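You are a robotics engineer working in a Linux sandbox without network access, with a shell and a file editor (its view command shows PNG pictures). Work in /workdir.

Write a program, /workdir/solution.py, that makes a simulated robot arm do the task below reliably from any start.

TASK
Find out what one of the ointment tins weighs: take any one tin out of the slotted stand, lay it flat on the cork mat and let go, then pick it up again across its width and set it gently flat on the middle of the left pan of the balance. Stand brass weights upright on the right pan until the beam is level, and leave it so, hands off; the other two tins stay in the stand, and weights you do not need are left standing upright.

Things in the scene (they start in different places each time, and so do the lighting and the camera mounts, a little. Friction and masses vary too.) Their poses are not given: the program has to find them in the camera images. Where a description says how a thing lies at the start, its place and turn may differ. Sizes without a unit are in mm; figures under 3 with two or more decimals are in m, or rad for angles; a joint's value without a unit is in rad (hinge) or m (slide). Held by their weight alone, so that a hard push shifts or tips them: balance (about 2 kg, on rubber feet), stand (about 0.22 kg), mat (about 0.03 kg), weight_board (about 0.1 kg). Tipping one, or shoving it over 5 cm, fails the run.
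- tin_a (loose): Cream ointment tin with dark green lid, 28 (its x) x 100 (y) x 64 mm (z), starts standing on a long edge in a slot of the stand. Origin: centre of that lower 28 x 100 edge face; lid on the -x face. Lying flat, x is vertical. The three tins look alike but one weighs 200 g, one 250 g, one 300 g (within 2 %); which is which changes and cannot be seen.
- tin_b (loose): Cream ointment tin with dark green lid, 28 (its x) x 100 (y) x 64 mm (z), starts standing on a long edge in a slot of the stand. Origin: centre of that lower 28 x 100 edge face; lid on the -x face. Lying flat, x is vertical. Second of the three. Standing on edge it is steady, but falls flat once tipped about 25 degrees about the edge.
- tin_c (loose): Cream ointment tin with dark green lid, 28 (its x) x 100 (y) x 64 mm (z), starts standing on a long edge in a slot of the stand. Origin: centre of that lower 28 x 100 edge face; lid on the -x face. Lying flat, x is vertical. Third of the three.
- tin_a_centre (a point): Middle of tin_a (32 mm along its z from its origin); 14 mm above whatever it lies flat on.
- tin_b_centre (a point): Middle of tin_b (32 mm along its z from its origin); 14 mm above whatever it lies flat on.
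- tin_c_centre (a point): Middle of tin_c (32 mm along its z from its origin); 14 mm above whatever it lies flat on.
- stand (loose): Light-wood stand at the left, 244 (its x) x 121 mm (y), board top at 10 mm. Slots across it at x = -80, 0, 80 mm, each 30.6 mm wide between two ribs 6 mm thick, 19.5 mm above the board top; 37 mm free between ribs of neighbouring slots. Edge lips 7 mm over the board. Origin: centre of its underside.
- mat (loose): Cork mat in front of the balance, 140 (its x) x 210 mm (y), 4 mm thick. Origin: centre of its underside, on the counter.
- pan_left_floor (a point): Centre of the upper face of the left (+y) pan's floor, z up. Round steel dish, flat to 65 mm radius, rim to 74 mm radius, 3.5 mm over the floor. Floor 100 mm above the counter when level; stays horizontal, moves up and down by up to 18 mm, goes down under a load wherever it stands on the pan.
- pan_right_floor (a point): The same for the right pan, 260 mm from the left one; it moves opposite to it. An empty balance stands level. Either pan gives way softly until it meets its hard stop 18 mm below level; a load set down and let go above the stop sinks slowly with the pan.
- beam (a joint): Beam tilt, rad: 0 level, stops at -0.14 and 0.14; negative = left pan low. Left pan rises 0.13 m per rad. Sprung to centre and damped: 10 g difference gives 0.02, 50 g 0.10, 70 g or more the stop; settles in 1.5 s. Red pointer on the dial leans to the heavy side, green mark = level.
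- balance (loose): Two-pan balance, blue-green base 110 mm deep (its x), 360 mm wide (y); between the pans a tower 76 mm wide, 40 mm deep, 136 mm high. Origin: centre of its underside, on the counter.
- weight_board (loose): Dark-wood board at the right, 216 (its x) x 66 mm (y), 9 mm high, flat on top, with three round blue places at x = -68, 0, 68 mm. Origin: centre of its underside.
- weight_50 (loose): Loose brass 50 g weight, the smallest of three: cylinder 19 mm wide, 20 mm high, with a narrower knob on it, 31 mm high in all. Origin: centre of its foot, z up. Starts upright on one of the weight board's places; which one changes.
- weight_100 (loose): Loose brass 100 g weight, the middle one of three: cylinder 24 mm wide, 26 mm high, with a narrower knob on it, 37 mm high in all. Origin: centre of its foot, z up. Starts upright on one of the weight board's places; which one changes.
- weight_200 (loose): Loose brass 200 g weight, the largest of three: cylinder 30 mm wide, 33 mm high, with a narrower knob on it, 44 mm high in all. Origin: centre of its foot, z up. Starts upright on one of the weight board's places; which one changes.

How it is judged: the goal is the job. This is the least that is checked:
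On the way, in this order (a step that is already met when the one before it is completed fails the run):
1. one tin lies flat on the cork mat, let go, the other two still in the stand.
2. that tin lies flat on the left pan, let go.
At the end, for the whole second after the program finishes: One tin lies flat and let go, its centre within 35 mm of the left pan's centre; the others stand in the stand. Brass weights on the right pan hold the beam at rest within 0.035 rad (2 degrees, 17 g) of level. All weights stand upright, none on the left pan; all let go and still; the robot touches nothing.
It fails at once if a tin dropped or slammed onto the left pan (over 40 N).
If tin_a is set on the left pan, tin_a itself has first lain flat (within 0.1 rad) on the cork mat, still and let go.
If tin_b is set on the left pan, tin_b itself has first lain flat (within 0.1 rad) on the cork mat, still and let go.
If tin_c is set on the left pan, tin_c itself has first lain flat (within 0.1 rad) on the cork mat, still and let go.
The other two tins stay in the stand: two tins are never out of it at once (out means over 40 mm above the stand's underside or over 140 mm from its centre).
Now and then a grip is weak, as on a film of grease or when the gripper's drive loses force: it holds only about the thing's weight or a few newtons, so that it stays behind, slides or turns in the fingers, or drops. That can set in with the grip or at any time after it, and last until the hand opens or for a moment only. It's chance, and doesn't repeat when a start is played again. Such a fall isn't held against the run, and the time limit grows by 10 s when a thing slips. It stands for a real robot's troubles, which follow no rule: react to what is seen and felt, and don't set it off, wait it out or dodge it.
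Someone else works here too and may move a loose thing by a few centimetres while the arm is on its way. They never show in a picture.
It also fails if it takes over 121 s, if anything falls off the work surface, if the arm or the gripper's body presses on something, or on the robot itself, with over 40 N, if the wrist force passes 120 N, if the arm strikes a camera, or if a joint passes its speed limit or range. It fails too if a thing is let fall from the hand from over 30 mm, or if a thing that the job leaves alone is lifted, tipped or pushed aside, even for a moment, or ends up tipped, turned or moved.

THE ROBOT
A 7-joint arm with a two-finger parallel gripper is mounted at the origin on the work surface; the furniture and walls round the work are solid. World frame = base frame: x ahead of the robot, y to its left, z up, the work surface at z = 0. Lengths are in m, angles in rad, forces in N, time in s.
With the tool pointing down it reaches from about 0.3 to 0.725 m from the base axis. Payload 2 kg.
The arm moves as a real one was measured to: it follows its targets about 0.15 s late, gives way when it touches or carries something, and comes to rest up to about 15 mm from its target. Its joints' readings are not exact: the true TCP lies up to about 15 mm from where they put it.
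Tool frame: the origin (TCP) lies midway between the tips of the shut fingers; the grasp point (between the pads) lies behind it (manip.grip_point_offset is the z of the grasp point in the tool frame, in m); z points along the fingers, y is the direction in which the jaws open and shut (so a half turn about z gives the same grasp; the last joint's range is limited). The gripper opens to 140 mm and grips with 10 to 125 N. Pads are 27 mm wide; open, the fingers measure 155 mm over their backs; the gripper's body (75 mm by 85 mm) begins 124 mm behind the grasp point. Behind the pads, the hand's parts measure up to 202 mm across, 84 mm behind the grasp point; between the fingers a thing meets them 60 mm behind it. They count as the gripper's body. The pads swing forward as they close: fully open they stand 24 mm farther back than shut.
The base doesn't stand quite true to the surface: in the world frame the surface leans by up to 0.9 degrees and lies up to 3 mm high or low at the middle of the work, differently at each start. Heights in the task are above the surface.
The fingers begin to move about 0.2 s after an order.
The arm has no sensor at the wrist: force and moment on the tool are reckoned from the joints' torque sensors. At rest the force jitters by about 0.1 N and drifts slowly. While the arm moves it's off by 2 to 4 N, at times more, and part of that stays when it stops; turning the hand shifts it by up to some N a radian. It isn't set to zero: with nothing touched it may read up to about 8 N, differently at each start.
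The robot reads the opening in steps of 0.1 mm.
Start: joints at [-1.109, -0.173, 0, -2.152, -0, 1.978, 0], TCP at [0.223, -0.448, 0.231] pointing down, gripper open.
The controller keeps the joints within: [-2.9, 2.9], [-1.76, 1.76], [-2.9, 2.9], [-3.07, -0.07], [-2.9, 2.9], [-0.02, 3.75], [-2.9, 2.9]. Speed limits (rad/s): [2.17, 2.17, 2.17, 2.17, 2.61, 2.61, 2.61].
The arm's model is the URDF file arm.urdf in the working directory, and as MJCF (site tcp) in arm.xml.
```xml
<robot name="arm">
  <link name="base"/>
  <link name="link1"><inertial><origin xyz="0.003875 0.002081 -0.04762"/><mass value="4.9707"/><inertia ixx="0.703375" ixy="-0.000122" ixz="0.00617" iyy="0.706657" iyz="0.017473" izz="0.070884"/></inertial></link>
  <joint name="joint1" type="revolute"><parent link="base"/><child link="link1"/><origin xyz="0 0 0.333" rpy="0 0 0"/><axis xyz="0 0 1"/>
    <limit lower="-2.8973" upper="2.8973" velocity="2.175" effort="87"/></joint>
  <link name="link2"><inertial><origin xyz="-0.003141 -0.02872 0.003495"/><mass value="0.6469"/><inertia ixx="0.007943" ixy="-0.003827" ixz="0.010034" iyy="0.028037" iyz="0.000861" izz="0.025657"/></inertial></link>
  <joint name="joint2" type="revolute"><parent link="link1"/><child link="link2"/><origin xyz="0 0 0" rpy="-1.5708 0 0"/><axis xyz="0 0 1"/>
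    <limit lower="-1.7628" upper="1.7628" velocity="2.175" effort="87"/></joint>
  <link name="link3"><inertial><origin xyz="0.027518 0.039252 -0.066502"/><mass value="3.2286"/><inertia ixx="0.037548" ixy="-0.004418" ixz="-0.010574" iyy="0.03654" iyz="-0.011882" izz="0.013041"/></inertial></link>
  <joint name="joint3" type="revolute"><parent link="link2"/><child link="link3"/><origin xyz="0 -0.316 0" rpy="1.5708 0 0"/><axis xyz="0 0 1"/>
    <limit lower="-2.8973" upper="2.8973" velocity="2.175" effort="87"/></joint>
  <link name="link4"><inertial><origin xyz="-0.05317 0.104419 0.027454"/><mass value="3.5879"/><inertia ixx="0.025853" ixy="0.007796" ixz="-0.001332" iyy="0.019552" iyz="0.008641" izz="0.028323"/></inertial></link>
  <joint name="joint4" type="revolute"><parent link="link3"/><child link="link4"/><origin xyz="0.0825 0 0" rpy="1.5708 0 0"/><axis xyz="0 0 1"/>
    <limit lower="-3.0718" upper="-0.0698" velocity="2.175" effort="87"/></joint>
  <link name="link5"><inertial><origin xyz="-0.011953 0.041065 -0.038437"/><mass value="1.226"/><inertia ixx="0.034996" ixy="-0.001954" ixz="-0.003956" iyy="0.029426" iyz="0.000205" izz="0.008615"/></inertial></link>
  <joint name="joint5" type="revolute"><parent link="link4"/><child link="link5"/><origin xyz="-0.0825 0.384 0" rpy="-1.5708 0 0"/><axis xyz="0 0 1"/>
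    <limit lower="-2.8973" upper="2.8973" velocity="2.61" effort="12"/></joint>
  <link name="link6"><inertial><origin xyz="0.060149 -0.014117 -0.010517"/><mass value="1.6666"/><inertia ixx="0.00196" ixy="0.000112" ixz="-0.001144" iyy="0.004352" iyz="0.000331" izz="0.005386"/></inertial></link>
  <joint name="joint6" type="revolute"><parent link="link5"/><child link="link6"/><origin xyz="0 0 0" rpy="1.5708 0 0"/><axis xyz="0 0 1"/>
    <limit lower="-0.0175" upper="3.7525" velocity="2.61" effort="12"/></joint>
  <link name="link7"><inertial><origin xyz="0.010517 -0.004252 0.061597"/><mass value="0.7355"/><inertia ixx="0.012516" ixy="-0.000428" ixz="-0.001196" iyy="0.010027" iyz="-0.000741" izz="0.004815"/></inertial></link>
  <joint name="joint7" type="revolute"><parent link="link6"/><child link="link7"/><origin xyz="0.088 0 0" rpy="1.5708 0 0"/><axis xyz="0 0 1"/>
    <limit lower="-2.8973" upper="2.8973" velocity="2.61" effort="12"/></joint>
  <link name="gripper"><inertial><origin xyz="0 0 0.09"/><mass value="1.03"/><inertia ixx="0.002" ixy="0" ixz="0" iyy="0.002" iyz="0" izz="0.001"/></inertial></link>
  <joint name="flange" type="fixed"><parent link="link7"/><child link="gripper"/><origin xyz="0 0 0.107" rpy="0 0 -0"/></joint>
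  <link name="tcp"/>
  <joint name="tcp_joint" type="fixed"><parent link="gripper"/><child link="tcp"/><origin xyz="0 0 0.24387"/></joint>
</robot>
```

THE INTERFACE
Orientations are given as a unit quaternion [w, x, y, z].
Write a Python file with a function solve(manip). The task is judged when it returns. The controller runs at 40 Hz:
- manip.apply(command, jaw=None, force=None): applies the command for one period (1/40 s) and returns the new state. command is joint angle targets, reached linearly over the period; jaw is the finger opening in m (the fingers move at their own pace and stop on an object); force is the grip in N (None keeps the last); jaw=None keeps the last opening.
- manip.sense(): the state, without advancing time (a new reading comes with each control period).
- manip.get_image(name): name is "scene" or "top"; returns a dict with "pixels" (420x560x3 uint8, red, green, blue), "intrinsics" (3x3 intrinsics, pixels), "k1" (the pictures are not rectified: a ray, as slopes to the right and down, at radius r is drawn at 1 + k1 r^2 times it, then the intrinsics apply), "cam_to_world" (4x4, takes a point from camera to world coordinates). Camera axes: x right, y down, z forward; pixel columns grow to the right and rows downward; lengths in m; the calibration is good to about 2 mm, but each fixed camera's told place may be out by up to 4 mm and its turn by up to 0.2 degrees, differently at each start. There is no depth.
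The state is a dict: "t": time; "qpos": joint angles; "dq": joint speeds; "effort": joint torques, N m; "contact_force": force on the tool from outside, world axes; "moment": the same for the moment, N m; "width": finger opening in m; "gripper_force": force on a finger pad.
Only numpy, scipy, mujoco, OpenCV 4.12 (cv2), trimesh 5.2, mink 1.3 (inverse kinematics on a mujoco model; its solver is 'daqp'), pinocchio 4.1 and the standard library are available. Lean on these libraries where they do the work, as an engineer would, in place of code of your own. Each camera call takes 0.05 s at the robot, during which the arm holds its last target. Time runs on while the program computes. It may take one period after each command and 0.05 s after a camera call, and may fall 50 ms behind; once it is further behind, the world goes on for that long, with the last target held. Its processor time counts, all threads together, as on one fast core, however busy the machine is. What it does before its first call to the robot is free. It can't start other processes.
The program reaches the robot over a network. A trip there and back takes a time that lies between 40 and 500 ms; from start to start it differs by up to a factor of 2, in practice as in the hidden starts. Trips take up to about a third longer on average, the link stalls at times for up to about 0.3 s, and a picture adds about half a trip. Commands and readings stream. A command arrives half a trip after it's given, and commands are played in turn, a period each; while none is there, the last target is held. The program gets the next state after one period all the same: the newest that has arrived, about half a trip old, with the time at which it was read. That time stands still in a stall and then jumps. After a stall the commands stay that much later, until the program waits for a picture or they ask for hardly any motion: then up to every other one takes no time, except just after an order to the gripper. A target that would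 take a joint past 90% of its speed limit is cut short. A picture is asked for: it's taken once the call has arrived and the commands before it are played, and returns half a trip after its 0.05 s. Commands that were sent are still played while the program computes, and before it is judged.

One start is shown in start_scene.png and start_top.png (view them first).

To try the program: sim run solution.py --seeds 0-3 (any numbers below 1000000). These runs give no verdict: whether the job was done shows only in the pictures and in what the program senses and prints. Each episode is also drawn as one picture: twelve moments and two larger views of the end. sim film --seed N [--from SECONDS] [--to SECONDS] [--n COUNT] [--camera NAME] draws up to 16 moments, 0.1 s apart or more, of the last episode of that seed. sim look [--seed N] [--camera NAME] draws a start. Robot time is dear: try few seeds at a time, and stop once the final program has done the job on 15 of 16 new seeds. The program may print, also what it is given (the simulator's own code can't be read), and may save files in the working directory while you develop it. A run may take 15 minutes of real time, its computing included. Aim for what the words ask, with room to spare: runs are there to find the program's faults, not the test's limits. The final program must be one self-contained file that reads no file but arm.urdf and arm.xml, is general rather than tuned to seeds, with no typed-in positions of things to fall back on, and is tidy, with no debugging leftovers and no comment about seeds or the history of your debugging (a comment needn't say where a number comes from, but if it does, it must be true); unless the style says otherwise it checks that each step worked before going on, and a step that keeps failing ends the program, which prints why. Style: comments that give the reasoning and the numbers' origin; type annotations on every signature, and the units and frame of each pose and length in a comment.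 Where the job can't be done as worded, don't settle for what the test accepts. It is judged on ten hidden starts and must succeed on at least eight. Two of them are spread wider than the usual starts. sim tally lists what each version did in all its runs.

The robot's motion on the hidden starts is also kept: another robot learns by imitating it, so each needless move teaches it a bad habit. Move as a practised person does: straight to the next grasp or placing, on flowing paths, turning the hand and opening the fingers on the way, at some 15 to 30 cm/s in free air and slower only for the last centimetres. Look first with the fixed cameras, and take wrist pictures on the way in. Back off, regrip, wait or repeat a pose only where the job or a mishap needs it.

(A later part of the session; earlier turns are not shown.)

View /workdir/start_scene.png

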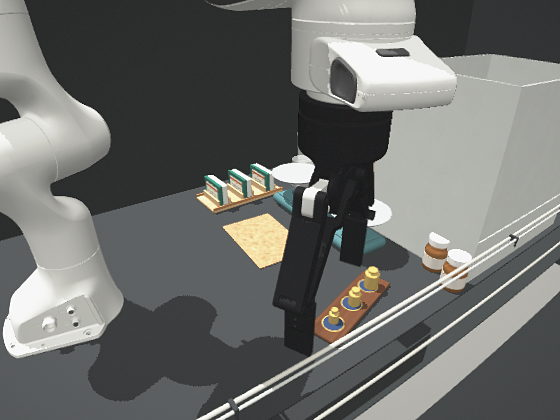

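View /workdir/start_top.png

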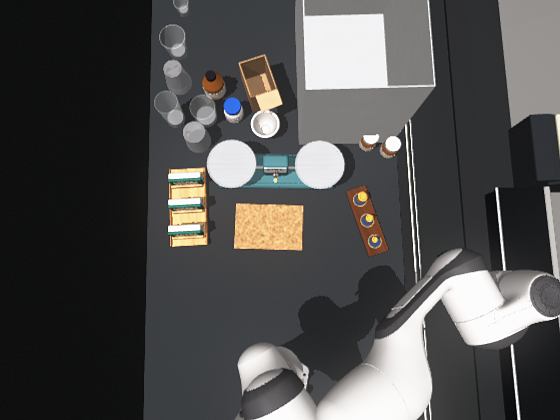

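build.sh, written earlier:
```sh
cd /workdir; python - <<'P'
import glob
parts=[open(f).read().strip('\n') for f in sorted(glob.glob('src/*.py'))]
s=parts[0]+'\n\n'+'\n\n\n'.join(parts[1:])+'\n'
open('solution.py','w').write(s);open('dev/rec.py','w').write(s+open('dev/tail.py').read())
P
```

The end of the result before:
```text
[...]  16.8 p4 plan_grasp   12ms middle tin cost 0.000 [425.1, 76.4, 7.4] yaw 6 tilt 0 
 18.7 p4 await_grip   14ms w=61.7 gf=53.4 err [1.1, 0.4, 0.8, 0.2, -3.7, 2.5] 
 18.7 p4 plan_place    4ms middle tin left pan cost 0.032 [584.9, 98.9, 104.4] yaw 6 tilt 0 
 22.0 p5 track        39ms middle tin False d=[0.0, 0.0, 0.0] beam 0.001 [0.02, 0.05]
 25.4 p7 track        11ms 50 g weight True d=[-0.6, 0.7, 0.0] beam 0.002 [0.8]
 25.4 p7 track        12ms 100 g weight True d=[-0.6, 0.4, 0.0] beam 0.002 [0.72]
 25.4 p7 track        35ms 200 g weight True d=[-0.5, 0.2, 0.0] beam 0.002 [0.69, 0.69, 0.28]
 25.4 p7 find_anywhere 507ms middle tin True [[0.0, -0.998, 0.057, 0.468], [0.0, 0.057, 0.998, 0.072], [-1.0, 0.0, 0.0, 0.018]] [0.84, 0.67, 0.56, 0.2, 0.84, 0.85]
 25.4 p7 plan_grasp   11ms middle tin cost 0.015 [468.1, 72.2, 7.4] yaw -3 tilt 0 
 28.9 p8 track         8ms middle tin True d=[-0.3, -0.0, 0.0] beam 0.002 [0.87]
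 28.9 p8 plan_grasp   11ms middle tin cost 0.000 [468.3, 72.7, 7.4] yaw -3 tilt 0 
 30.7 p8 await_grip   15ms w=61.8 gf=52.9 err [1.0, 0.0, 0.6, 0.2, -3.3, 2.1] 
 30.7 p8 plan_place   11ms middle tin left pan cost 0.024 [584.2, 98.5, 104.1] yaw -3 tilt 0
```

```bash
cd /workdir; cat > dev/t6.py <<'E'
exec(open('/workdir/dev/lib.py').read())
L=[]
for f in sorted(glob.glob('data/r_*')):
    log,pics,ev=load(f);e=[e for e in ev if e['f']=='survey'][0]
    row=np.concatenate([[*e['poses'][n][:2,3]*1e3,bearing(e['poses'][n][:3,0])/DEG] for n in FURNITURE]);print(f[7:16],row.round().astype(int),(e['cal'][:7]*1e3).round())
run=load('221186067');sc,v=restore(run,7);top=View('top',run[1][6]['im']);c=sc.arm.calibration
def planes(v,box_):
    x0,y0,x1,y1=box_;cam=v.camera(c);px=v.pixels[...,2];out=[]
    return cam,px
save('a',np.hstack([crop(top.pixels.astype(np.uint8),340,100,480,330,4,.7),crop(v.pixels.astype(np.uint8),230,190,560,420,4,.7)]))
pickle.dump((top.camera(c),v.camera(c),run[1][6]['im'],run[1][7]['im']),open('/tmp/c.pkl','wb'))
E
python dev/t6.py
```

View /workdir/pics/a.png

```text
220071580 [ 618  -15    6  432   63    2  481  277   -1  509 -275   17] [  3.   5.   3.  -3.  23.  -0. -25.]
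220248687 [ 616  -15    6  432   63    2  481  276   -1  509 -275   17] [  3.   5.   3.  -3.  22.   0. -25.]
220345144 [ 615   -1   -3  418   65    1  467  292   -5  478 -273   13] [  5.   5.   5.  -4.  17.   4. -19.]
220348123 [ 597  -45   -6  422   38   -2  494  314   -5  495 -301   -8] [  4.   5.   3.  -5.  25.   1. -23.]
220348810 [ 605  -43   -6  412  -96    0  515  296   -4  477 -315   -7] [  3.   4.   2.  -3.  15.  -0. -23.]
220354949 [ 622  -30    1  465  -47    4  470  296   -4  456 -306  -14] [  5.   3.   4.  -4.  15.   4. -19.]
220837265 [ 598   -4   -4  405   14   -4  455  268    4  447 -260    8] [  4.   5.   3.  -5.  18.   3. -21.]
220858124 [ 603  -20   -2  409  -59    2  495  307   -2  525 -281    2] [  4.   4.   4.  -3.  19.   2. -22.]
221069622 [ 598   -4   -4  405   14   -4  455  268    4  447 -260    8] [  4.   5.   3.  -5.  18.   3. -21.]
221076730 [ 603  -20   -2  409  -59    2  495  307   -2  525 -281    2] [  4.   4.   4.  -3.  19.   2. -22.]
221144640 [ 611  -17    4  425   81    3  451  283    5  515 -272   11] [  3.   4.   3.  -4.  21.  -0. -22.]
221186067 [ 613   -2    4  427  -29   -4  485  281   -1  438 -313    6] [  4.   3.   3.  -4.  21.   3. -23.]
```

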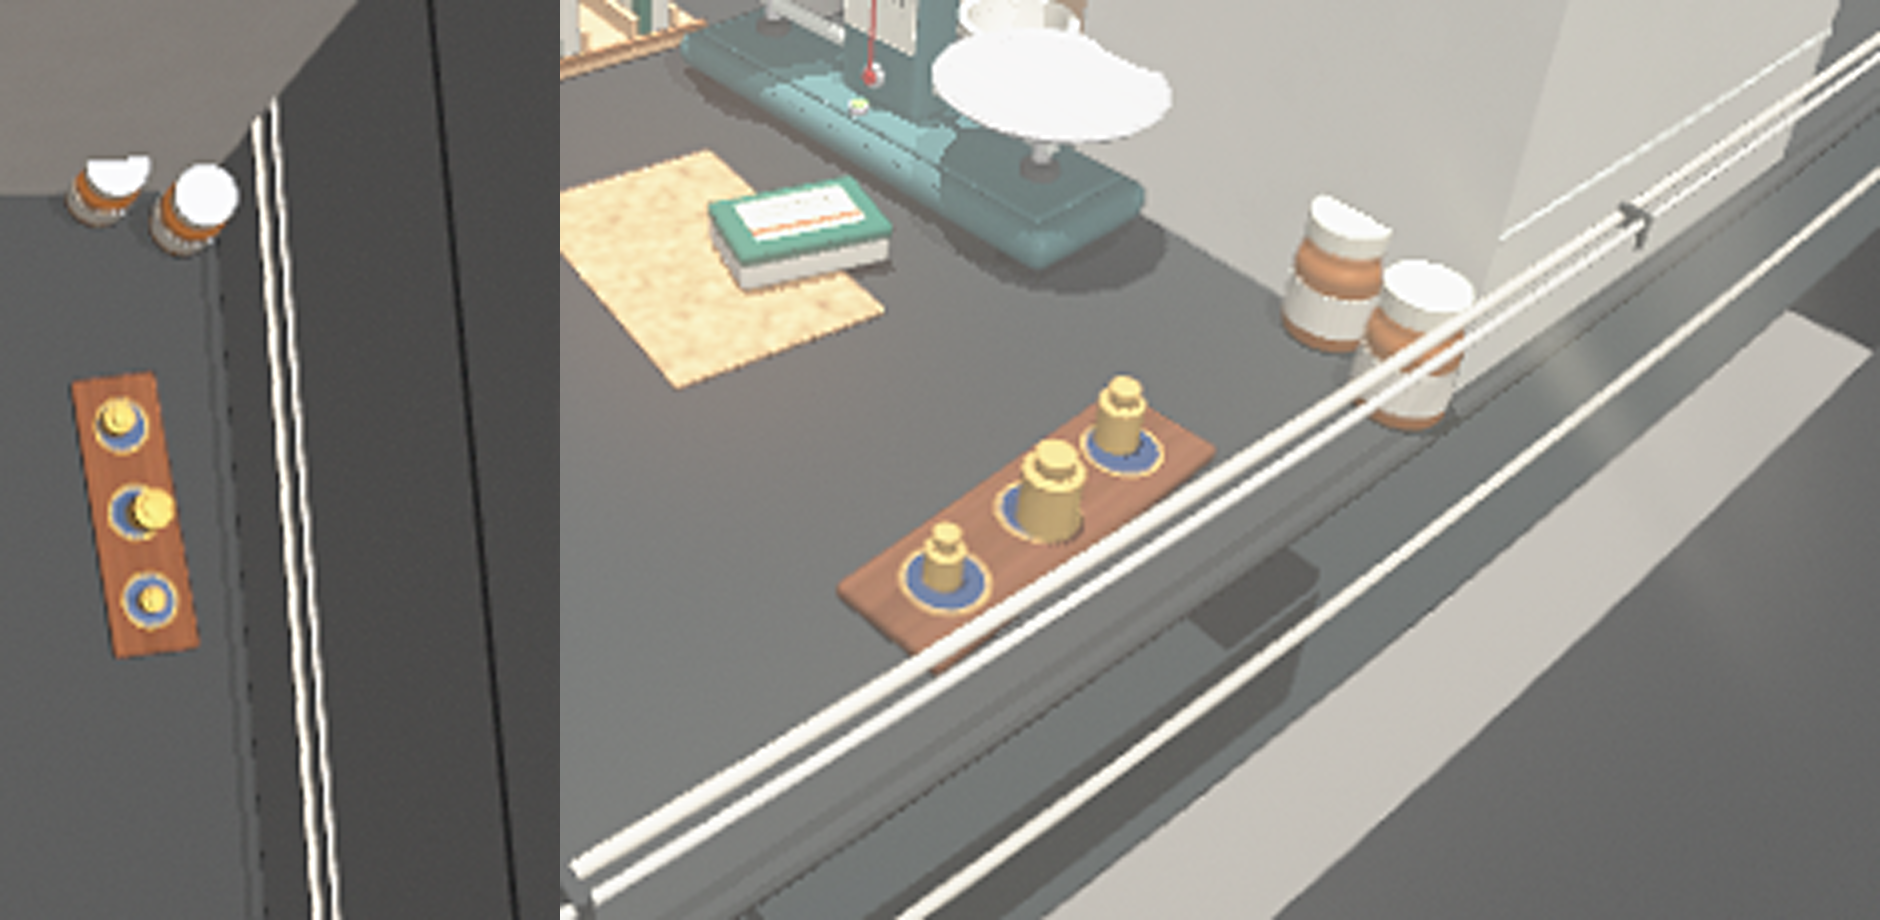

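```bash
cd /workdir; python - <<'E'
exec(open('/workdir/dev/lib.py').read())
ct,cs,t,s=pickle.load(open('/tmp/c.pkl','rb'));t=dict(t,cam_to_world=ct);s=dict(s,cam_to_world=cs)
def plane(im,a,b):
    n=np.cross(u.ray(im,a),u.ray(im,b));return n,n@im['cam_to_world'][:3,3]
f=lambda x,y:(340+x/4-.4,100+y/4-.4);g=lambda x,y:(230+(x-560)/4-.4,190+y/4-.4)
for a,b,c,d in((f(257,130),f(317,915),g(580,866),g(1620,215)),(f(274,130),f(335,915),g(597,895),g(1635,228))):
    n1,d1=plane(t,a,b);n2,d2=plane(s,c,d)
    for x in(.3,.5,.65): print(np.linalg.solve([n1,n2,X],[d1,d2,x]))
print('edge',u.onz(t,np.array([f(222,300),f(262,900)]),0))
E
```

```text
[ 0.3   -0.402  0.095]
[ 0.5   -0.402  0.095]
[ 0.65  -0.402  0.095]
[ 0.3   -0.414  0.096]
[ 0.5   -0.414  0.096]
[ 0.65  -0.414  0.096]
edge [[ 0.604 -0.394  0.   ]
 [ 0.144 -0.392  0.   ]]
```

```bash
cd /workdir; PYTHONPATH=dev python - <<'E'
from ed import ed
ed('20_shapes.py',("# Fixed furniture that","\n# Each finger"),'''# Fixtures of the room that the hand must keep out of, triangulated from the two cameras
# (table frame): the tall bin behind the right pan, and the cables along the right edge.
FIXTURES = join(box((840, -230, 210), (300, 320, 420)), box((500, -410, 50), (1000, 24, 104)))
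''')
ed('30_vision.py',"SEARCH_LIMIT = 130  # px","SEARCH_LIMIT = 145  # px; the farthest that an outline is slid")
ed('60_planner.py',"nothing but the bin comes near that height","no loose thing comes near that height","BIN.distance","FIXTURES.distance",
("        first, last = start + rise, goal","        if best_way is None"),'''        first, last = start + rise, goal + sink
        slants = [step / step[2] if step[2] else UP for step in (rise, sink)]
        at_first, at_last = room(first), room(last)
        least = min(LEAST_ROOM, at_first - MM, at_last - MM)
        # What is under a pan's rim must first step aside, away from that pan.
        away = min((first[:2] - self.scene.poses[pan][:2, 3] for pan in PANS), key=np.linalg.norm)
        aside = np.r_[away / np.linalg.norm(away), 0.25, 0, 0]
        best_cost, best_way = np.inf, None
        for step, extra in itertools.product((0, 0.025, 0.06), np.arange(0, 0.25, 0.025)):
            cost = extra + 4 * step
            if cost >= best_cost:
                continue
            level, free = min(first[2], last[2]) + extra, first + step * aside
            way = np.vstack([first, arch(
                free, raised(free, max(0.04 * (rise[2] > 0), level - free[2]), slants[0]),
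                raised(last, max(0.015, level - last[2]), slants[1]), last)])
            covered = np.r_[0, np.cumsum(np.linalg.norm(np.diff(way, axis=0) * AIM_SCALE, axis=1))]
            marks = np.arange(0.005, max(covered[-1], 0.01), 0.02)
            probes = np.array([np.interp(marks, covered, column) for column in way.T]).T
            # The berth that is wanted widens from what there is at the two ends.
            wanted = np.minimum(at_first + 0.15 * marks, at_last + 0.15 * (covered[-1] - marks))
            lack = 0.0
            for aim, berth in zip(probes, np.minimum(wanted, WIDE_ROOM)):
                gap = room(aim)
                lack = max(lack, berth - gap)
                if gap < least or cost + ROOM_COST * lack >= best_cost:
                    break
            else:
                best_cost, best_way = cost + ROOM_COST * lack, way
''')
ed('50_scene.py',"turned, 0.38, None, 3","turned, WORK_REACH, None, 3","LEVEL_SPREAD =","WORK_REACH = 0.42  # m from the middle of the arm's reach within which the work lies\nLEVEL_SPREAD =",
("    def find_anywhere","    def track_held"),'''    def find_anywhere(self, top: View, scene: View, name: str) -> bool:
        """Looks all over the work for a tin or weight that fell, however it came to rest.
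        The side camera looks only near its likeliest place, but can see under the pans."""
        shape, others, views = SHAPES[name], self.screens(name), [top, scene]
        near = self.poses[name][:3, 3] * (1, 1, 0)
        for view, middle, reach in ((top, LEAN_PIVOT, WORK_REACH), (scene, near, 0.15)):
            ways = [shifted(way, middle) for way in resting_poses(name)]
            frames = [frame for rough in self.proposals(view, shape, ways, reach, None, 24)
                      for frame in self.seatings(view, name, rough) if self.has_room(name, frame)]
            result, frame = self.best_pose(views, name, shape, frames, others)
            if 0 < result.score < WELL_SEEN:
                result, frame = self.loosen(views, name, result, frame, others)
            if result.score >= (SEEN + CLEARLY_SEEN) / 2:
                self.poses[name] = frame
                return True
        return False

    def loosen(self, views: Sequence[View], name: str, level: Fit, frame: Array,
               others: Shape) -> tuple[Fit, Array]:
        """A fallen thing may lean on something. Fits it again from its level pose (m, table
        frame) with all six degrees of freedom, and keeps that if it is clearly better."""
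        calibration = self.arm.calibration
        free = fit(views, lambda values: (calibration, SHAPES[name].at(nudged(frame, values))),
                   np.zeros(6), np.diag([0.008] * 3 + [0.25] * 3) ** 2, others, search=4)
        if free.score > level.score + 0.1:
            return free, nudged(frame, free.values)
        return level, frame

''')
ed('70_job.py',("            lost = [other for other in (self.tin","\n\ndef solve"),'''            lost = [other for other in (self.tin, *WEIGHTS) if other == name
                    or not (scene.track(views, other) or scene.is_hidden(views, other))]
            lost = [other for other in lost if not scene.find_anywhere(*views, other)]
            if not lost:
                return
            name = lost[0]
        raise Failure(f"the {name} is nowhere to be seen")
''',"0.009, 0.0015","0.009, 0.001")
E
cat > dev/mock.py <<'E'
exec(open('/workdir/dev/lib.py').read())
import sys,traceback,io,contextlib
class M:
    def __init__(s): s.st=dict(t=0,qpos=np.array([-1.109,-0.173,0,-2.152,0,1.978,0]),width=.14,contact_force=np.zeros(3),gripper_force=0);s.L=[];s.obj=0
    def sense(s): return s.st
    def get_image(s,n): return None
    def apply(s,c,jaw=None,force=None):
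        w=s.st['width'] if jaw is None else max(jaw,s.obj if jaw==0 else 0);s.st=dict(s.st,t=s.st['t']+PERIOD,qpos=s.arm.joints.copy(),width=w,gripper_force=30*(jaw==0));s.L.append(s.arm.joints.copy());return s.st
View=lambda *a:None
_A=Arm.__init__
def ai(s,m): m.arm=s;_A(s,m)
Arm.__init__=ai;PAD_GIVE=0
def survey(s,*a):
    U=lambda c,h:c+h*W*rng.uniform(-1,1)
    P=lambda x,y,a:pose((x,y,0),turn(a*DEG*Z))
    while True:
        s.poses={};s.put_balance(P(U(.608,.017),U(-.015,.035),U(0,7)),0)
        s.put('mat',P(U(.43,.035),U(-.005,.09),U(0,5)));s.put('stand',P(U(.48,.04),min(U(.29,.028),.335),U(0,6)));s.put('board',P(U(.48,.045),U(-.295,.037),U(0,17)))
        ok=all(BODIES[a].at(s.poses[a]).distance(carry(s.poses[b],np.array([[x,y,.003] for x in np.linspace(-1,1,9)*SUPPORTS[b][0] for y in np.linspace(-1,1,9)*SUPPORTS[b][1]]))).min()>.012 for a in FURNITURE for b in FURNITURE if a!=b)
        if ok and BODIES['board'].at(s.poses['board']).corners(0)[:,1].min()>-.39: break
    for n,x in zip(TINS,SLOTS): s.put(n,s.poses['stand']@pose((x,rng.uniform(-.004,.004),.042)))
    for n,x in zip(rng.permutation(list(WEIGHTS)),PLACES): s.put(str(n),s.poses['board']@pose((x+rng.uniform(-.006,.006),rng.uniform(-.007,.007),.009)))
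Scene.survey=survey;Scene.sight_hand=lambda *a,**k:None;Scene.track_held=lambda s,v,n,g:g
def tr(s,v,n,*a):
    if n=='balance': s.put_balance(s.poses[n],J.tilt_for(MASS))
    return True
Scene.track=tr
_cf=Job.close_fingers
def cf(s,o,f): s.arm.manip.obj=o.width;return _cf(s,o,f)
Job.close_fingers=cf
_pw=Planner.plan_way
def pw(s,goal,pts,rise,sink):
    t=time.process_time();w=_pw(s,goal,pts,rise,sink);t=time.process_time()-t;A=timed(w,0,0);r=s.room_gauge(*(['left pan','right pan','stand'] if sink.any() and J.held is not None else []))
    G.append((min(r(pts,a) for a in A[len(A)//4::3]),w[:,2].max()-max(w[0,2],w[-1,2]),goal[3]/DEG,goal[4]/DEG,sink.any(),t));return w
Planner.plan_way=pw
W=float(sys.argv[1])
for seed in range(int(sys.argv[2]),int(sys.argv[3])):
    rng=np.random.default_rng(seed);MASS=int(rng.choice([200,250,300,250,300]));m=M();G=[]
    try: J=Job.__new__(Job);J.__init__(m);r=J.run();assert r==MASS
    except Exception as e: r=repr(e)+' '+J.busy_with+str({n:(J.scene.poses[n][:2,3]*1e3).round().tolist() for n in J.scene.poses if 'tin' not in n})
    Q=np.array(m.L);wr=min((J.arm.kinematics.forward(q),np.linalg.norm(J.arm.kinematics.data.body('link5').xpos[:2]))[1] for q in Q[::4]) if len(Q) else 0
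    print(seed,r,J.tin[:3],'t%.0f'%m.st['t'],'q4 %.2f wr %.2f'%(Q[:,3].min(),wr),'gap%.0f'%(1e3*min(g[0] for g in G)),'cpu%.0f'%(1e3*max(g[5] for g in G)),' '.join('%.0f/%.0f^%.0f'%(g[2],g[3],g[1]*1e3) for g in G if not g[4]))
E
for i in 0 1 2 3; do python dev/mock.py 1.6 $((i*14)) $((i*14+14)) > /tmp/m$i 2>&1 & done; wait; cat /tmp/m[0-3]
```

```text
0 300 far t34 q4 -2.65 wr 0.30 gap15 cpu126 7/30^0 -98/-60^75 -8/0^10 -8/-0^52 -15/0^69 -90/-0^8 -90/0^0 -90/-0^39
1 Failure('the beam does not come level') 100 g weight{'balance': [633.0, -55.0], 'left pan': [610.0, 72.0], 'right pan': [655.0, -182.0], 'mat': [409.0, -27.0], 'stand': [468.0, 294.0], 'board': [517.0, -290.0], '50 g weight': [445.0, -282.0], '200 g weight': [623.0, -170.0], '100 g weight': [409.0, -27.0]} mid t77 q4 -2.70 wr 0.30 gap14 cpu92 -9/30^0 -69/-60^50 21/0^10 21/-0^10 15/0^94 -30/-0^8 -90/0^0 -90/0^20 -90/0^4 -90/-0^14 -90/0^4 -90/-0^14 -90/0^4 -90/-0^14 -90/0^4 -90/-0^14 -90/0^4 -90/-0^14 -90/0^4 -90/-0^14 -90/0^4 -90/-0^14 -90/0^4 -90/-0^14
2 300 nea t34 q4 -2.96 wr 0.22 gap9 cpu100 3/30^0 -117/-60^100 -27/0^10 -27/-0^52 -60/0^94 -60/-0^8 -60/0^0 -60/-0^3
3 300 nea t34 q4 -2.77 wr 0.28 gap15 cpu112 -7/30^0 -97/-60^100 -7/0^10 -7/-0^52 0/0^69 -30/-0^8 -30/0^0 -30/-0^8
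4 250 nea t33 q4 -2.71 wr 0.29 gap7 cpu113 2/30^0 -73/-60^100 17/0^10 17/-0^52 15/0^69 -15/-0^8 -15/0^9 -90/-0^9
5 250 mid t34 q4 -2.86 wr 0.26 gap9 cpu121 10/30^0 -65/-60^33 25/0^10 25/-0^27 45/0^119 135/-0^4 120/0^0 120/-0^44
6 300 mid t33 q4 -2.74 wr 0.30 gap7 cpu190 -7/30^0 -52/-60^35 38/0^10 38/-0^4 45/0^69 -30/-0^6 -30/0^0 -45/-0^3
7 300 nea t33 q4 -2.69 wr 0.30 gap15 cpu105 -1/30^0 -76/-60^36 14/0^10 14/-0^10 -45/0^94 -90/-0^6 -90/0^0 -90/0^64
8 250 mid t33 q4 -2.73 wr 0.29 gap7 cpu112 -0/30^0 -105/-60^100 -15/0^10 -15/-0^52 -75/0^69 -45/0^8 -45/0^0 -120/-0^3
9 300 nea t33 q4 -2.85 wr 0.26 gap10 cpu88 5/30^0 65/-60^33 -25/0^10 -25/-0^27 -60/0^69 -90/0^8 -90/0^0 -90/-0^39
10 250 mid t33 q4 -2.70 wr 0.30 gap7 cpu146 1/30^0 -119/-60^150 -29/0^10 -29/-0^52 -30/0^43 -30/-0^8 -30/0^0 -45/-0^3
11 200 nea t25 q4 -2.81 wr 0.26 gap15 cpu97 2/30^0 -88/-60^75 2/0^10 2/-0^10 0/0^69 -15/-0^8
12 250 nea t34 q4 -2.86 wr 0.25 gap7 cpu121 7/30^0 82/-60^35 -8/0^10 -8/-0^52 -15/0^44 -90/-0^6 -90/0^0 -90/-0^44
13 300 nea t34 q4 -2.90 wr 0.24 gap15 cpu110 9/30^0 -66/-60^75 24/0^10 24/-0^10 30/0^69 -90/-0^8 -90/0^0 -90/-0^64
14 200 nea t26 q4 -2.91 wr 0.24 gap15 cpu99 8/30^0 -67/-60^75 23/0^10 23/-0^10 30/0^119 -90/-0^14
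15 300 mid t33 q4 -2.66 wr 0.30 gap8 cpu143 8/30^0 83/-60^100 -7/0^10 -7/-0^52 0/0^41 -30/-0^8 0/0^0 -45/-0^8
16 300 nea t34 q4 -2.73 wr 0.29 gap11 cpu95 -4/30^0 -94/-60^100 -4/0^10 -4/-0^52 -60/0^94 -60/0^6 -60/0^0 -120/-0^3
17 250 nea t33 q4 -2.75 wr 0.30 gap15 cpu86 -9/30^0 -99/-60^100 -9/0^10 -9/-0^52 -15/0^69 -15/-0^8 -15/0^0 -15/-0^6
18 300 nea t33 q4 -2.80 wr 0.27 gap15 cpu102 4/30^0 -86/-60^75 4/0^10 4/-0^27 15/0^94 -90/0^8 -75/0^0 -90/-0^8
19 300 nea t33 q4 -2.87 wr 0.25 gap15 cpu85 8/30^0 -82/-60^50 8/0^10 8/-0^10 15/0^119 -45/-0^8 -45/0^0 -45/0^64
20 300 nea t33 q4 -2.68 wr 0.30 gap15 cpu87 -1/30^0 89/-60^75 -1/0^10 -1/-0^52 -30/0^69 -30/-0^8 -30/0^0 -30/-0^8
21 250 nea t32 q4 -2.83 wr 0.26 gap15 cpu90 3/30^0 -87/-60^100 3/0^10 3/-0^10 0/0^94 -30/-0^14 -30/0^0 -30/-0^9
22 250 nea t33 q4 -2.69 wr 0.30 gap15 cpu96 -6/30^0 99/-60^125 9/0^10 9/-0^52 15/0^69 -45/-0^8 -45/0^0 -45/-0^9
23 200 nea t25 q4 -2.81 wr 0.26 gap15 cpu89 -1/30^0 -91/-60^100 -1/0^10 -1/-0^10 0/0^69 -30/-0^8
24 250 nea t33 q4 -2.90 wr 0.24 gap15 cpu88 6/30^0 -99/-60^100 -9/0^10 -9/-0^27 -15/0^94 -30/-0^8 -60/0^9 -60/0^44
25 300 mid t32 q4 -2.68 wr 0.30 gap7 cpu90 -7/30^0 -97/-60^50 -7/0^10 -7/-0^27 0/0^94 -15/-0^8 -15/0^0 -45/-0^4
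26 300 nea t33 q4 -2.69 wr 0.30 gap15 cpu142 0/30^0 -90/-60^50 0/0^10 0/-0^27 0/0^69 -90/-0^8 -90/0^0 -90/-0^64
27 200 mid t27 q4 -2.69 wr 0.30 gap15 cpu83 8/30^0 98/-60^75 8/0^10 8/-0^52 15/0^119 -90/-0^8
28 250 nea t33 q4 -2.78 wr 0.29 gap15 cpu123 5/30^0 -70/-60^34 20/0^10 20/-0^52 15/0^69 -30/-0^8 -30/0^9 -30/-0^9
29 300 nea t35 q4 -2.64 wr 0.30 gap15 cpu94 -3/30^0 117/-60^35 27/0^10 27/-0^52 30/0^119 -45/-0^8 -60/0^0 -60/-0^4
30 200 mid t25 q4 -2.66 wr 0.30 gap15 cpu170 2/30^0 -103/-60^150 -13/0^10 -13/-0^52 -15/0^69 -90/-0^14
31 300 nea t34 q4 -2.69 wr 0.30 gap15 cpu111 0/30^0 90/-60^75 0/0^10 0/-0^52 60/0^119 60/-0^39 60/0^0 60/-0^8
32 300 nea t33 q4 -2.78 wr 0.30 gap15 cpu152 -1/30^0 -121/-60^100 -31/0^10 -31/-0^27 -30/0^69 -30/-0^8 -30/0^0 -30/-0^6
33 300 nea t33 q4 -2.71 wr 0.29 gap6 cpu94 3/30^0 -87/-60^33 3/0^10 3/-0^27 0/0^119 -15/0^8 -15/0^0 -45/-0^4
34 200 mid t26 q4 -2.68 wr 0.30 gap15 cpu99 -1/30^0 104/-60^100 14/0^10 14/-0^52 15/0^94 -30/-0^8
35 200 nea t24 q4 -2.93 wr 0.23 gap15 cpu100 -0/30^0 -105/-60^100 -15/0^10 -15/-0^27 -15/0^69 -30/-0^8
36 250 nea t33 q4 -2.73 wr 0.30 gap15 cpu170 3/30^0 63/-60^34 -27/0^10 -27/-0^52 -30/0^69 -90/-0^8 -90/0^0 -90/-0^44
37 200 nea t26 q4 -2.86 wr 0.25 gap15 cpu171 -6/30^0 84/-60^75 -6/0^10 -6/-0^52 -45/0^119 -45/0^14
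38 250 mid t34 q4 -2.74 wr 0.29 gap15 cpu103 -4/30^0 86/-60^75 -4/0^10 -4/-0^52 0/0^69 -90/-0^8 -90/0^0 -90/-0^3
39 300 nea t32 q4 -2.80 wr 0.27 gap13 cpu117 3/30^0 -102/-60^100 -12/0^10 -12/-0^27 15/0^94 -30/-0^8 -30/0^0 -30/-0^8
40 300 nea t34 q4 -2.80 wr 0.27 gap15 cpu110 -3/30^0 102/-60^75 12/0^10 12/-0^52 -75/0^94 -75/0^8 -75/0^0 -75/-0^64
41 250 nea t35 q4 -2.89 wr 0.24 gap13 cpu111 9/30^0 99/-60^75 9/0^10 9/-0^52 15/0^69 90/-0^64 90/0^0 135/-0^6
42 200 nea t25 q4 -2.83 wr 0.26 gap15 cpu74 6/30^0 -99/-60^75 -9/0^10 -9/-0^27 -30/0^69 -45/-0^8
43 300 nea t32 q4 -2.85 wr 0.26 gap15 cpu89 -1/30^0 -76/-60^75 14/0^10 14/-0^10 60/0^69 90/-0^8 90/0^0 90/-0^6
44 250 nea t33 q4 -2.81 wr 0.27 gap10 cpu141 2/30^0 -88/-60^75 2/0^10 2/-0^27 60/0^69 -90/-0^8 -90/0^0 -90/0^6
45 300 nea t32 q4 -2.81 wr 0.27 gap8 cpu87 3/30^0 -87/-60^75 3/0^10 3/-0^27 0/0^69 -15/-0^8 15/0^15 -45/-0^8
46 300 nea t36 q4 -2.89 wr 0.26 gap15 cpu117 7/-30^0 97/-60^50 7/0^10 7/-0^52 60/0^69 90/-0^8 90/0^0 90/0^3
47 200 far t25 q4 -2.65 wr 0.30 gap15 cpu75 8/30^0 -82/-60^100 8/0^10 8/-0^27 15/0^69 -30/-0^8
48 200 nea t26 q4 -2.96 wr 0.24 gap13 cpu84 -6/30^0 -141/-60^100 -51/0^10 -51/-0^52 -75/0^69 -90/-0^8
49 200 nea t26 q4 -2.74 wr 0.29 gap15 cpu117 1/30^0 121/-60^75 31/0^10 31/-0^52 30/0^69 -30/-0^8
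50 250 nea t33 q4 -2.77 wr 0.28 gap9 cpu98 -4/30^0 -64/-60^75 26/0^10 26/-0^10 30/0^119 -30/-0^39 -30/0^0 -45/-0^3
51 250 far t35 q4 -2.72 wr 0.30 gap12 cpu163 6/30^0 -84/-60^75 6/0^10 6/-0^52 75/0^119 75/-0^64 75/0^9 120/-0^3
52 300 mid t33 q4 -2.71 wr 0.29 gap15 cpu180 5/30^0 -100/-60^100 -10/0^10 -10/-0^52 -15/0^69 -30/-0^14 -30/0^0 -30/0^39
53 250 nea t33 q4 -2.76 wr 0.29 gap6 cpu104 5/30^0 -70/-60^50 20/0^10 20/-0^10 60/0^44 135/-0^6 120/0^0 120/0^3
54 250 nea t33 q4 -2.87 wr 0.25 gap15 cpu84 8/30^0 -82/-60^75 8/0^10 8/-0^10 15/0^69 -45/-0^14 -45/0^0 -45/-0^9
55 300 nea t33 q4 -2.75 wr 0.28 gap15 cpu95 -0/30^0 -75/-60^36 15/0^10 15/-0^10 15/0^69 -90/-0^8 -90/0^0 -90/0^64
```

```bash
cd /workdir; PYTHONPATH=dev python - <<'E'
from ed import ed
ed('60_planner.py',"*((0.1, 0.032 * heading(k * 45 * DEG)) for k in range(8))]","*((0.1, 0.04 * heading(k * 30 * DEG)) for k in range(12))]",
"""                    options.append(Option(cost + detour, np.append(offset, (yaw, tilt)),
                                          width + 2 * FINGER_ROOM, width, UP))""","""                    options.append(Option(cost + detour, np.append(offset, (yaw, tilt)),
                                          width + 2 * RELEASE_ROOM, width, UP))""",
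"FINGER_ROOM = 0.015  # m between each open pad and the thing","FINGER_ROOM, RELEASE_ROOM = 0.015, 0.010  # m between each pad and the thing, coming and going",
"WIDE_ROOM, FAIR_ROOM, CLOSE_ROOM, LEAST_ROOM = 0.035","WIDE_ROOM, FAIR_ROOM, CLOSE_ROOM, LEAST_ROOM = 0.030",
"ROOM_COST = 8.0","ROOM_COST = 6.0","0.15 * marks, at_last + 0.15 *","0.1 * marks, at_last + 0.1 *")
ed('70_job.py',"width + 2 * FINGER_ROOM)","width + 2 * RELEASE_ROOM)",
"        for choice in (support, \"mat\"):","        # If a leaning hand finds no room, the thing goes to the mat for a plainer grasp.\n        for choice in [support] + [\"mat\"] * (abs(tilt) > 10 * DEG):")
E
for i in 0 1 2 3; do python dev/mock.py 1.6 $((i*14)) $((i*14+14)) > /tmp/m$i 2>&1 & done; wait; cat /tmp/m[0-3] | cut -c1-170 | awk 'NR%4==2 || /Fail|Err/'; sh dev/build.sh;  sim run dev/rec.py --seeds 10-15; python dev/sheet.py 10 11 12 13 14 15
```

View /workdir/pics/sheet.png

```text
1 300 mid t32 q4 -2.70 wr 0.30 gap9 cpu94 -9/30^0 -69/-60^33 21/0^10 21/-0^10 15/0^51 -30/-0^6 -90/0^0 -135/0^39
5 250 mid t33 q4 -2.86 wr 0.26 gap6 cpu88 10/30^0 -65/-60^33 25/0^10 25/-0^5 45/0^119 135/-0^4 120/0^0 120/-0^3
9 300 nea t33 q4 -2.85 wr 0.26 gap10 cpu77 5/30^0 65/-60^33 -25/0^10 -25/-0^10 -60/0^69 -90/0^8 -90/0^0 -90/-0^39
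13 300 nea t33 q4 -2.90 wr 0.24 gap8 cpu73 9/30^0 -66/-60^75 24/0^10 24/-0^7 30/0^69 -45/-0^6 -45/0^0 -45/-0^4
17 250 nea t33 q4 -2.73 wr 0.30 gap15 cpu90 -9/30^0 -99/-60^75 -9/0^10 -9/-0^52 -15/0^69 -15/-0^8 -15/0^0 -15/-0^3
21 250 nea t32 q4 -2.83 wr 0.26 gap15 cpu53 3/30^0 -87/-60^75 3/0^10 3/-0^10 0/0^69 -30/-0^8 -30/0^0 -30/-0^6
25 300 mid t32 q4 -2.68 wr 0.30 gap14 cpu84 -7/30^0 -97/-60^50 -7/0^10 -7/-0^10 0/0^69 -90/-0^8 -90/0^0 -105/-0^6
29 300 nea t34 q4 -2.64 wr 0.30 gap11 cpu85 -3/30^0 87/-60^35 -3/0^10 -3/-0^52 0/0^52 -45/-0^6 -60/0^0 -60/-0^3
33 300 nea t33 q4 -2.71 wr 0.29 gap6 cpu178 3/30^0 -87/-60^33 3/0^10 3/-0^10 0/0^119 90/0^64 90/0^0 135/-0^3
37 200 nea t26 q4 -2.86 wr 0.25 gap15 cpu122 -6/30^0 84/-60^75 -6/0^10 -6/-0^52 -45/0^119 -45/0^8
41 250 nea t33 q4 -2.89 wr 0.24 gap3 cpu152 9/30^0 -66/-60^35 24/0^10 24/-0^4 30/0^69 90/-0^4 90/0^0 120/-0^3
45 300 nea t32 q4 -2.81 wr 0.27 gap15 cpu104 3/30^0 -87/-60^75 3/0^10 3/-0^27 0/0^69 -90/-0^8 -90/0^0 -105/0^8
49 200 nea t26 q4 -2.74 wr 0.29 gap15 cpu83 1/30^0 106/-60^50 16/0^10 16/-0^52 15/0^69 -30/-0^8
53 250 nea t33 q4 -2.76 wr 0.29 gap7 cpu50 5/30^0 -55/-60^33 35/0^10 35/-0^10 60/0^44 135/-0^3 120/0^0 135/0^3
seed 10: ran (35.32 s, 3.15 s of it while the program computed)
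  peaks (forces smoothed over 0.04 s; joint_speed as a share of its limit): {'wrist_N': 11.52, 'joint_speed': 0.66}
  printed:
    The tin weighs 200 g.
    data/r_221399364.pkl
seed 11: ran (47.98 s, 3.58 s of it while the program computed)
  peaks (forces smoothed over 0.04 s; joint_speed as a share of its limit): {'wrist_N': 13.51, 'joint_speed': 0.66}
  printed:
    The tin weighs 250 g.
    data/r_221410498.pkl
seed 12: ran (34.43 s, 2.37 s of it while the program computed)
  peaks (forces smoothed over 0.04 s; joint_speed as a share of its limit): {'wrist_N': 12.98, 'joint_speed': 0.65}
  printed:
    The tin weighs 200 g.
    data/r_221400575.pkl
seed 13: ran (45.58 s, 3.27 s of it while the program computed)
  peaks (forces smoothed over 0.04 s; joint_speed as a share of its limit): {'wrist_N': 11.91, 'joint_speed': 0.59}; upsets: ['balance was moved 32 mm at 4.5 s']
  printed:
    The tin weighs 300 g.
    data/r_221412028.pkl
seed 14: ran (35.73 s, 2.63 s of it while the program computed)
  peaks (forces smoothed over 0.04 s; joint_speed as a share of its limit): {'wrist_N': 12.15, 'joint_speed': 0.65}
  printed:
    The tin weighs 200 g.
    data/r_221436284.pkl
seed 15: ran (34.38 s, 2.89 s of it while the program computed)
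  peaks (forces smoothed over 0.04 s; joint_speed as a share of its limit): {'wrist_N': 11.38, 'joint_speed': 0.64}
  printed:
    The tin weighs 200 g.
    data/r_221444728.pkl
seed 10 drawn, picture: /workdir/pics/film_21_10.png
seed 11 drawn, picture: /workdir/pics/film_21_11.png
seed 12 drawn, picture: /workdir/pics/film_21_12.png
seed 13 drawn, picture: /workdir/pics/film_21_13.png
seed 14 drawn, picture: /workdir/pics/film_21_14.png
seed 15 drawn, picture: /workdir/pics/film_21_15.png
6 run
```

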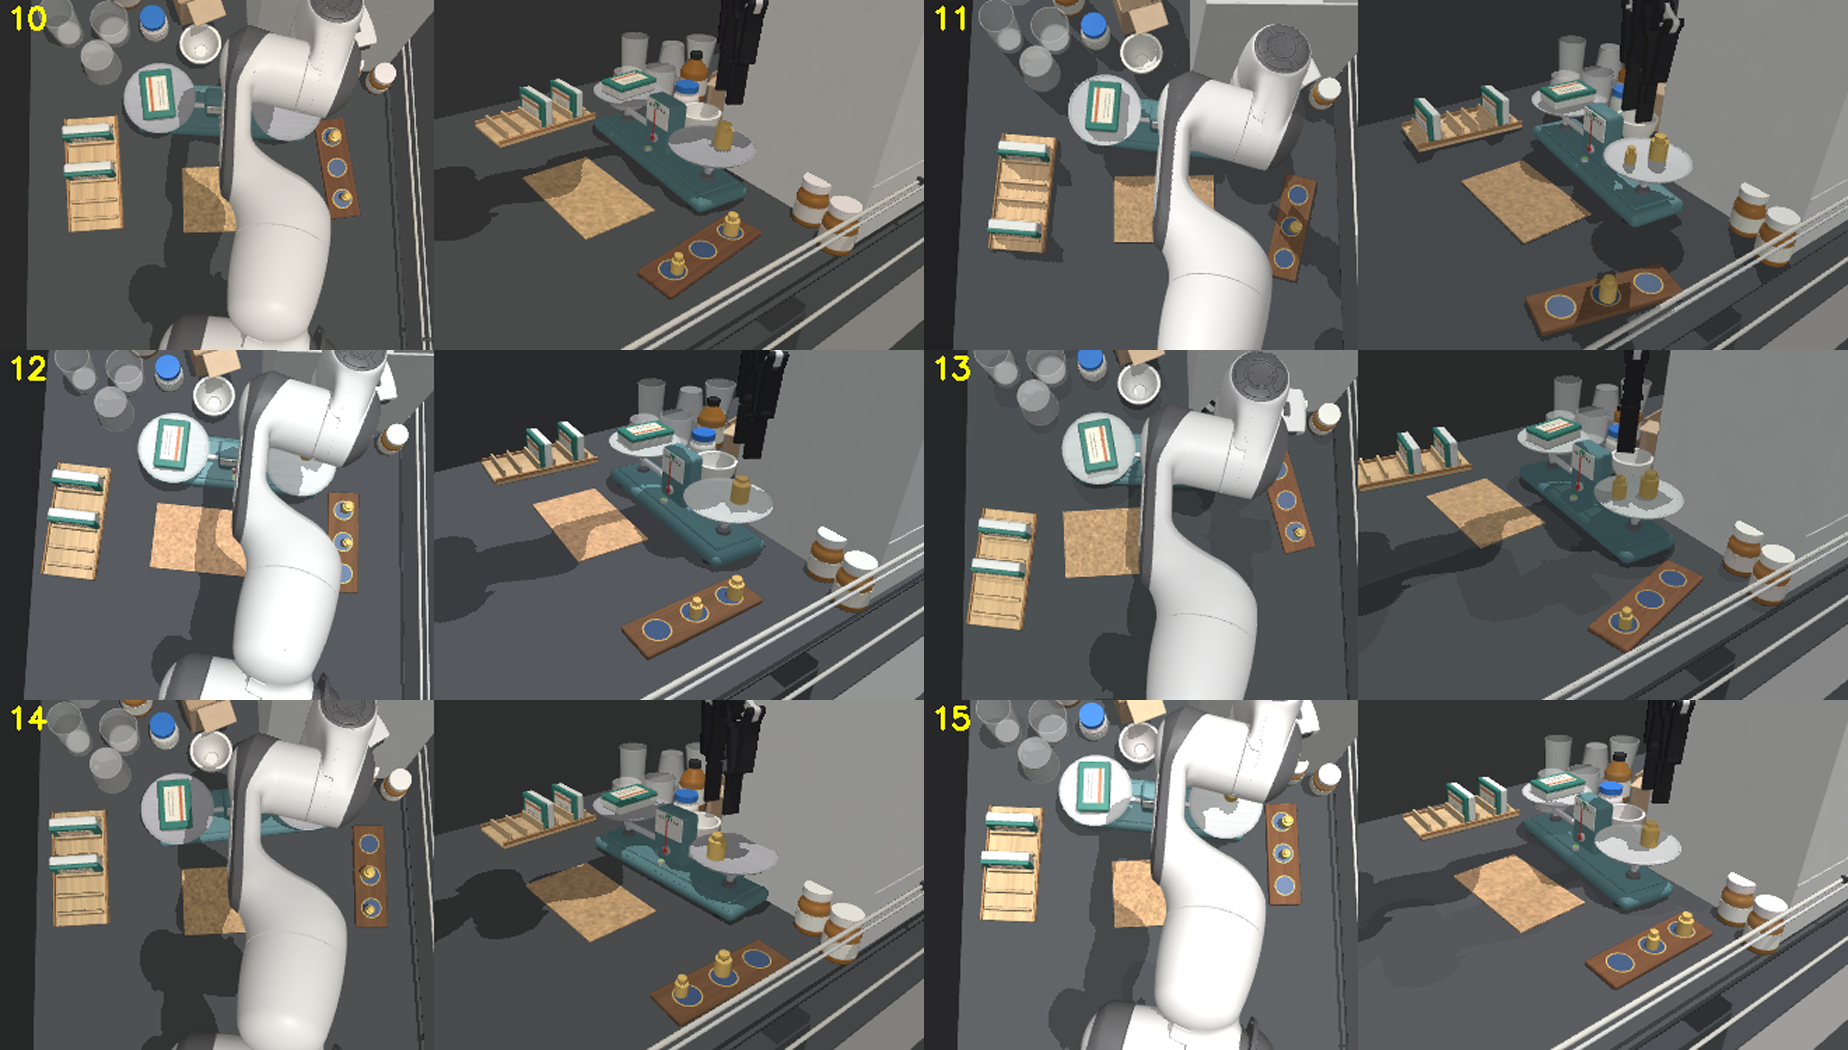

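```bash
cd /workdir; cat > dev/stat.py <<'E'
exec(open('/workdir/dev/lib.py').read())
import re
P=[]
for r in sys.argv[1:]:
    log,pics,ev=load(r);arm=Arm(Fake(log[0][3]));arm.calibration=ev[-1]['cal']
    t=np.array([l[3]['t'] for l in log]);tu,k=np.unique(t,return_index=True);p=np.array([arm.tool(log[i][3]['qpos'])[:3,3] for i in k]);tt=np.arange(tu[0],tu[-1],.05);p=np.array([np.interp(tt,tu,c) for c in p.T]).T
    v=np.linalg.norm(np.gradient(p,.05,axis=0),axis=1);P.append((r,[(tt,v),(tt,p[:,2])]))
    hs=[e['fits'][-1] for e in ev if e['f']=='sight_hand'];tr=[max(e['fits']) for e in ev if e['f']=='track' and re.search('tin|weight',e['txt'])]
    bs=[(round(e['beam'],3),max(e['fits'])) for e in ev if e['f']=='track' and e['txt'].startswith('balance')]
    held=[re.findall(r'-?\d+\.\d',e['txt'])[-6:][::2] for e in ev if e['f']=='track_held']
    press=[re.findall(r'-?\d+\.\d',e['txt'])[2] for e in ev if e['f']=='open_fingers'];ps=ev[-1]['poses'];tin=min(TINS,key=lambda n:flat_distance(ps[n],ps['left pan']))
    print(r,'hand>=%.2f things>=%.2f bal>=%.2f'%(min(hs),min(tr),min(b for _,b in bs)),'beam',[float(b) for b,_ in bs[5:]],'tin off %.0f'%(1e3*flat_distance(ps[tin],ps['left pan'])),'press',press,'\n     held',held,'still %.0f%%'%(100*(v<.005).mean()))
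plot('b',P[:4],H=250)
E
mv dev/stat.py dev/summ.py; python dev/summ.py 221399364 221410498 221412028 221400575 221436284 221444728
```

View /workdir/pics/b.png

```text
221399364 hand>=0.66 things>=0.62 bal>=0.61 beam [-0.141, 0.008] tin off 6 press ['5.6', '0.9', '1.4'] 
     held [['1.9', '-2.1', '62.8'], ['0.1', '-0.6', '6.1'], ['2.2', '0.2', '-11.4']] still 28%
221410498 hand>=0.68 things>=0.68 bal>=0.78 beam [-0.138, -0.108, -0.109, -0.111, -0.01] tin off 3 press ['5.0', '0.3', '2.1', '-0.1'] 
     held [['1.5', '0.5', '120.4'], ['0.6', '0.5', '9.8'], ['2.3', '1.4', '9.6'], ['0.0', '0.0', '0.0']] still 28%
221412028 hand>=0.55 things>=0.71 bal>=0.75 beam [-0.138, -0.138, -0.136, -0.137, 0.011] tin off 3 press ['4.3', '-0.7', '2.4', '0.7'] 
     held [['0.5', '-1.4', '55.2'], ['0.8', '0.3', '13.9'], ['-0.0', '0.1', '6.7'], ['0.0', '0.0', '0.0']] still 28%
221400575 hand>=0.42 things>=0.67 bal>=0.75 beam [-0.135, 0.007] tin off 9 press ['4.1', '0.9', '1.6'] 
     held [['-0.3', '-0.8', '74.9'], ['0.5', '-0.3', '2.6'], ['0.9', '1.2', '5.9']] still 24%
221436284 hand>=0.68 things>=0.70 bal>=0.56 beam [-0.143, 0.002] tin off 7 press ['5.7', '0.9', '1.5'] 
     held [['-0.4', '-0.8', '91.8'], ['0.8', '0.6', '-5.3'], ['1.7', '-0.2', '-14.0']] still 26%
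221444728 hand>=0.69 things>=0.70 bal>=0.76 beam [-0.133, -0.001] tin off 6 press ['4.5', '0.7', '1.5'] 
     held [['-0.0', '-0.2', '88.5'], ['0.7', '0.1', '2.1'], ['1.4', '0.9', '7.0']] still 28%
```

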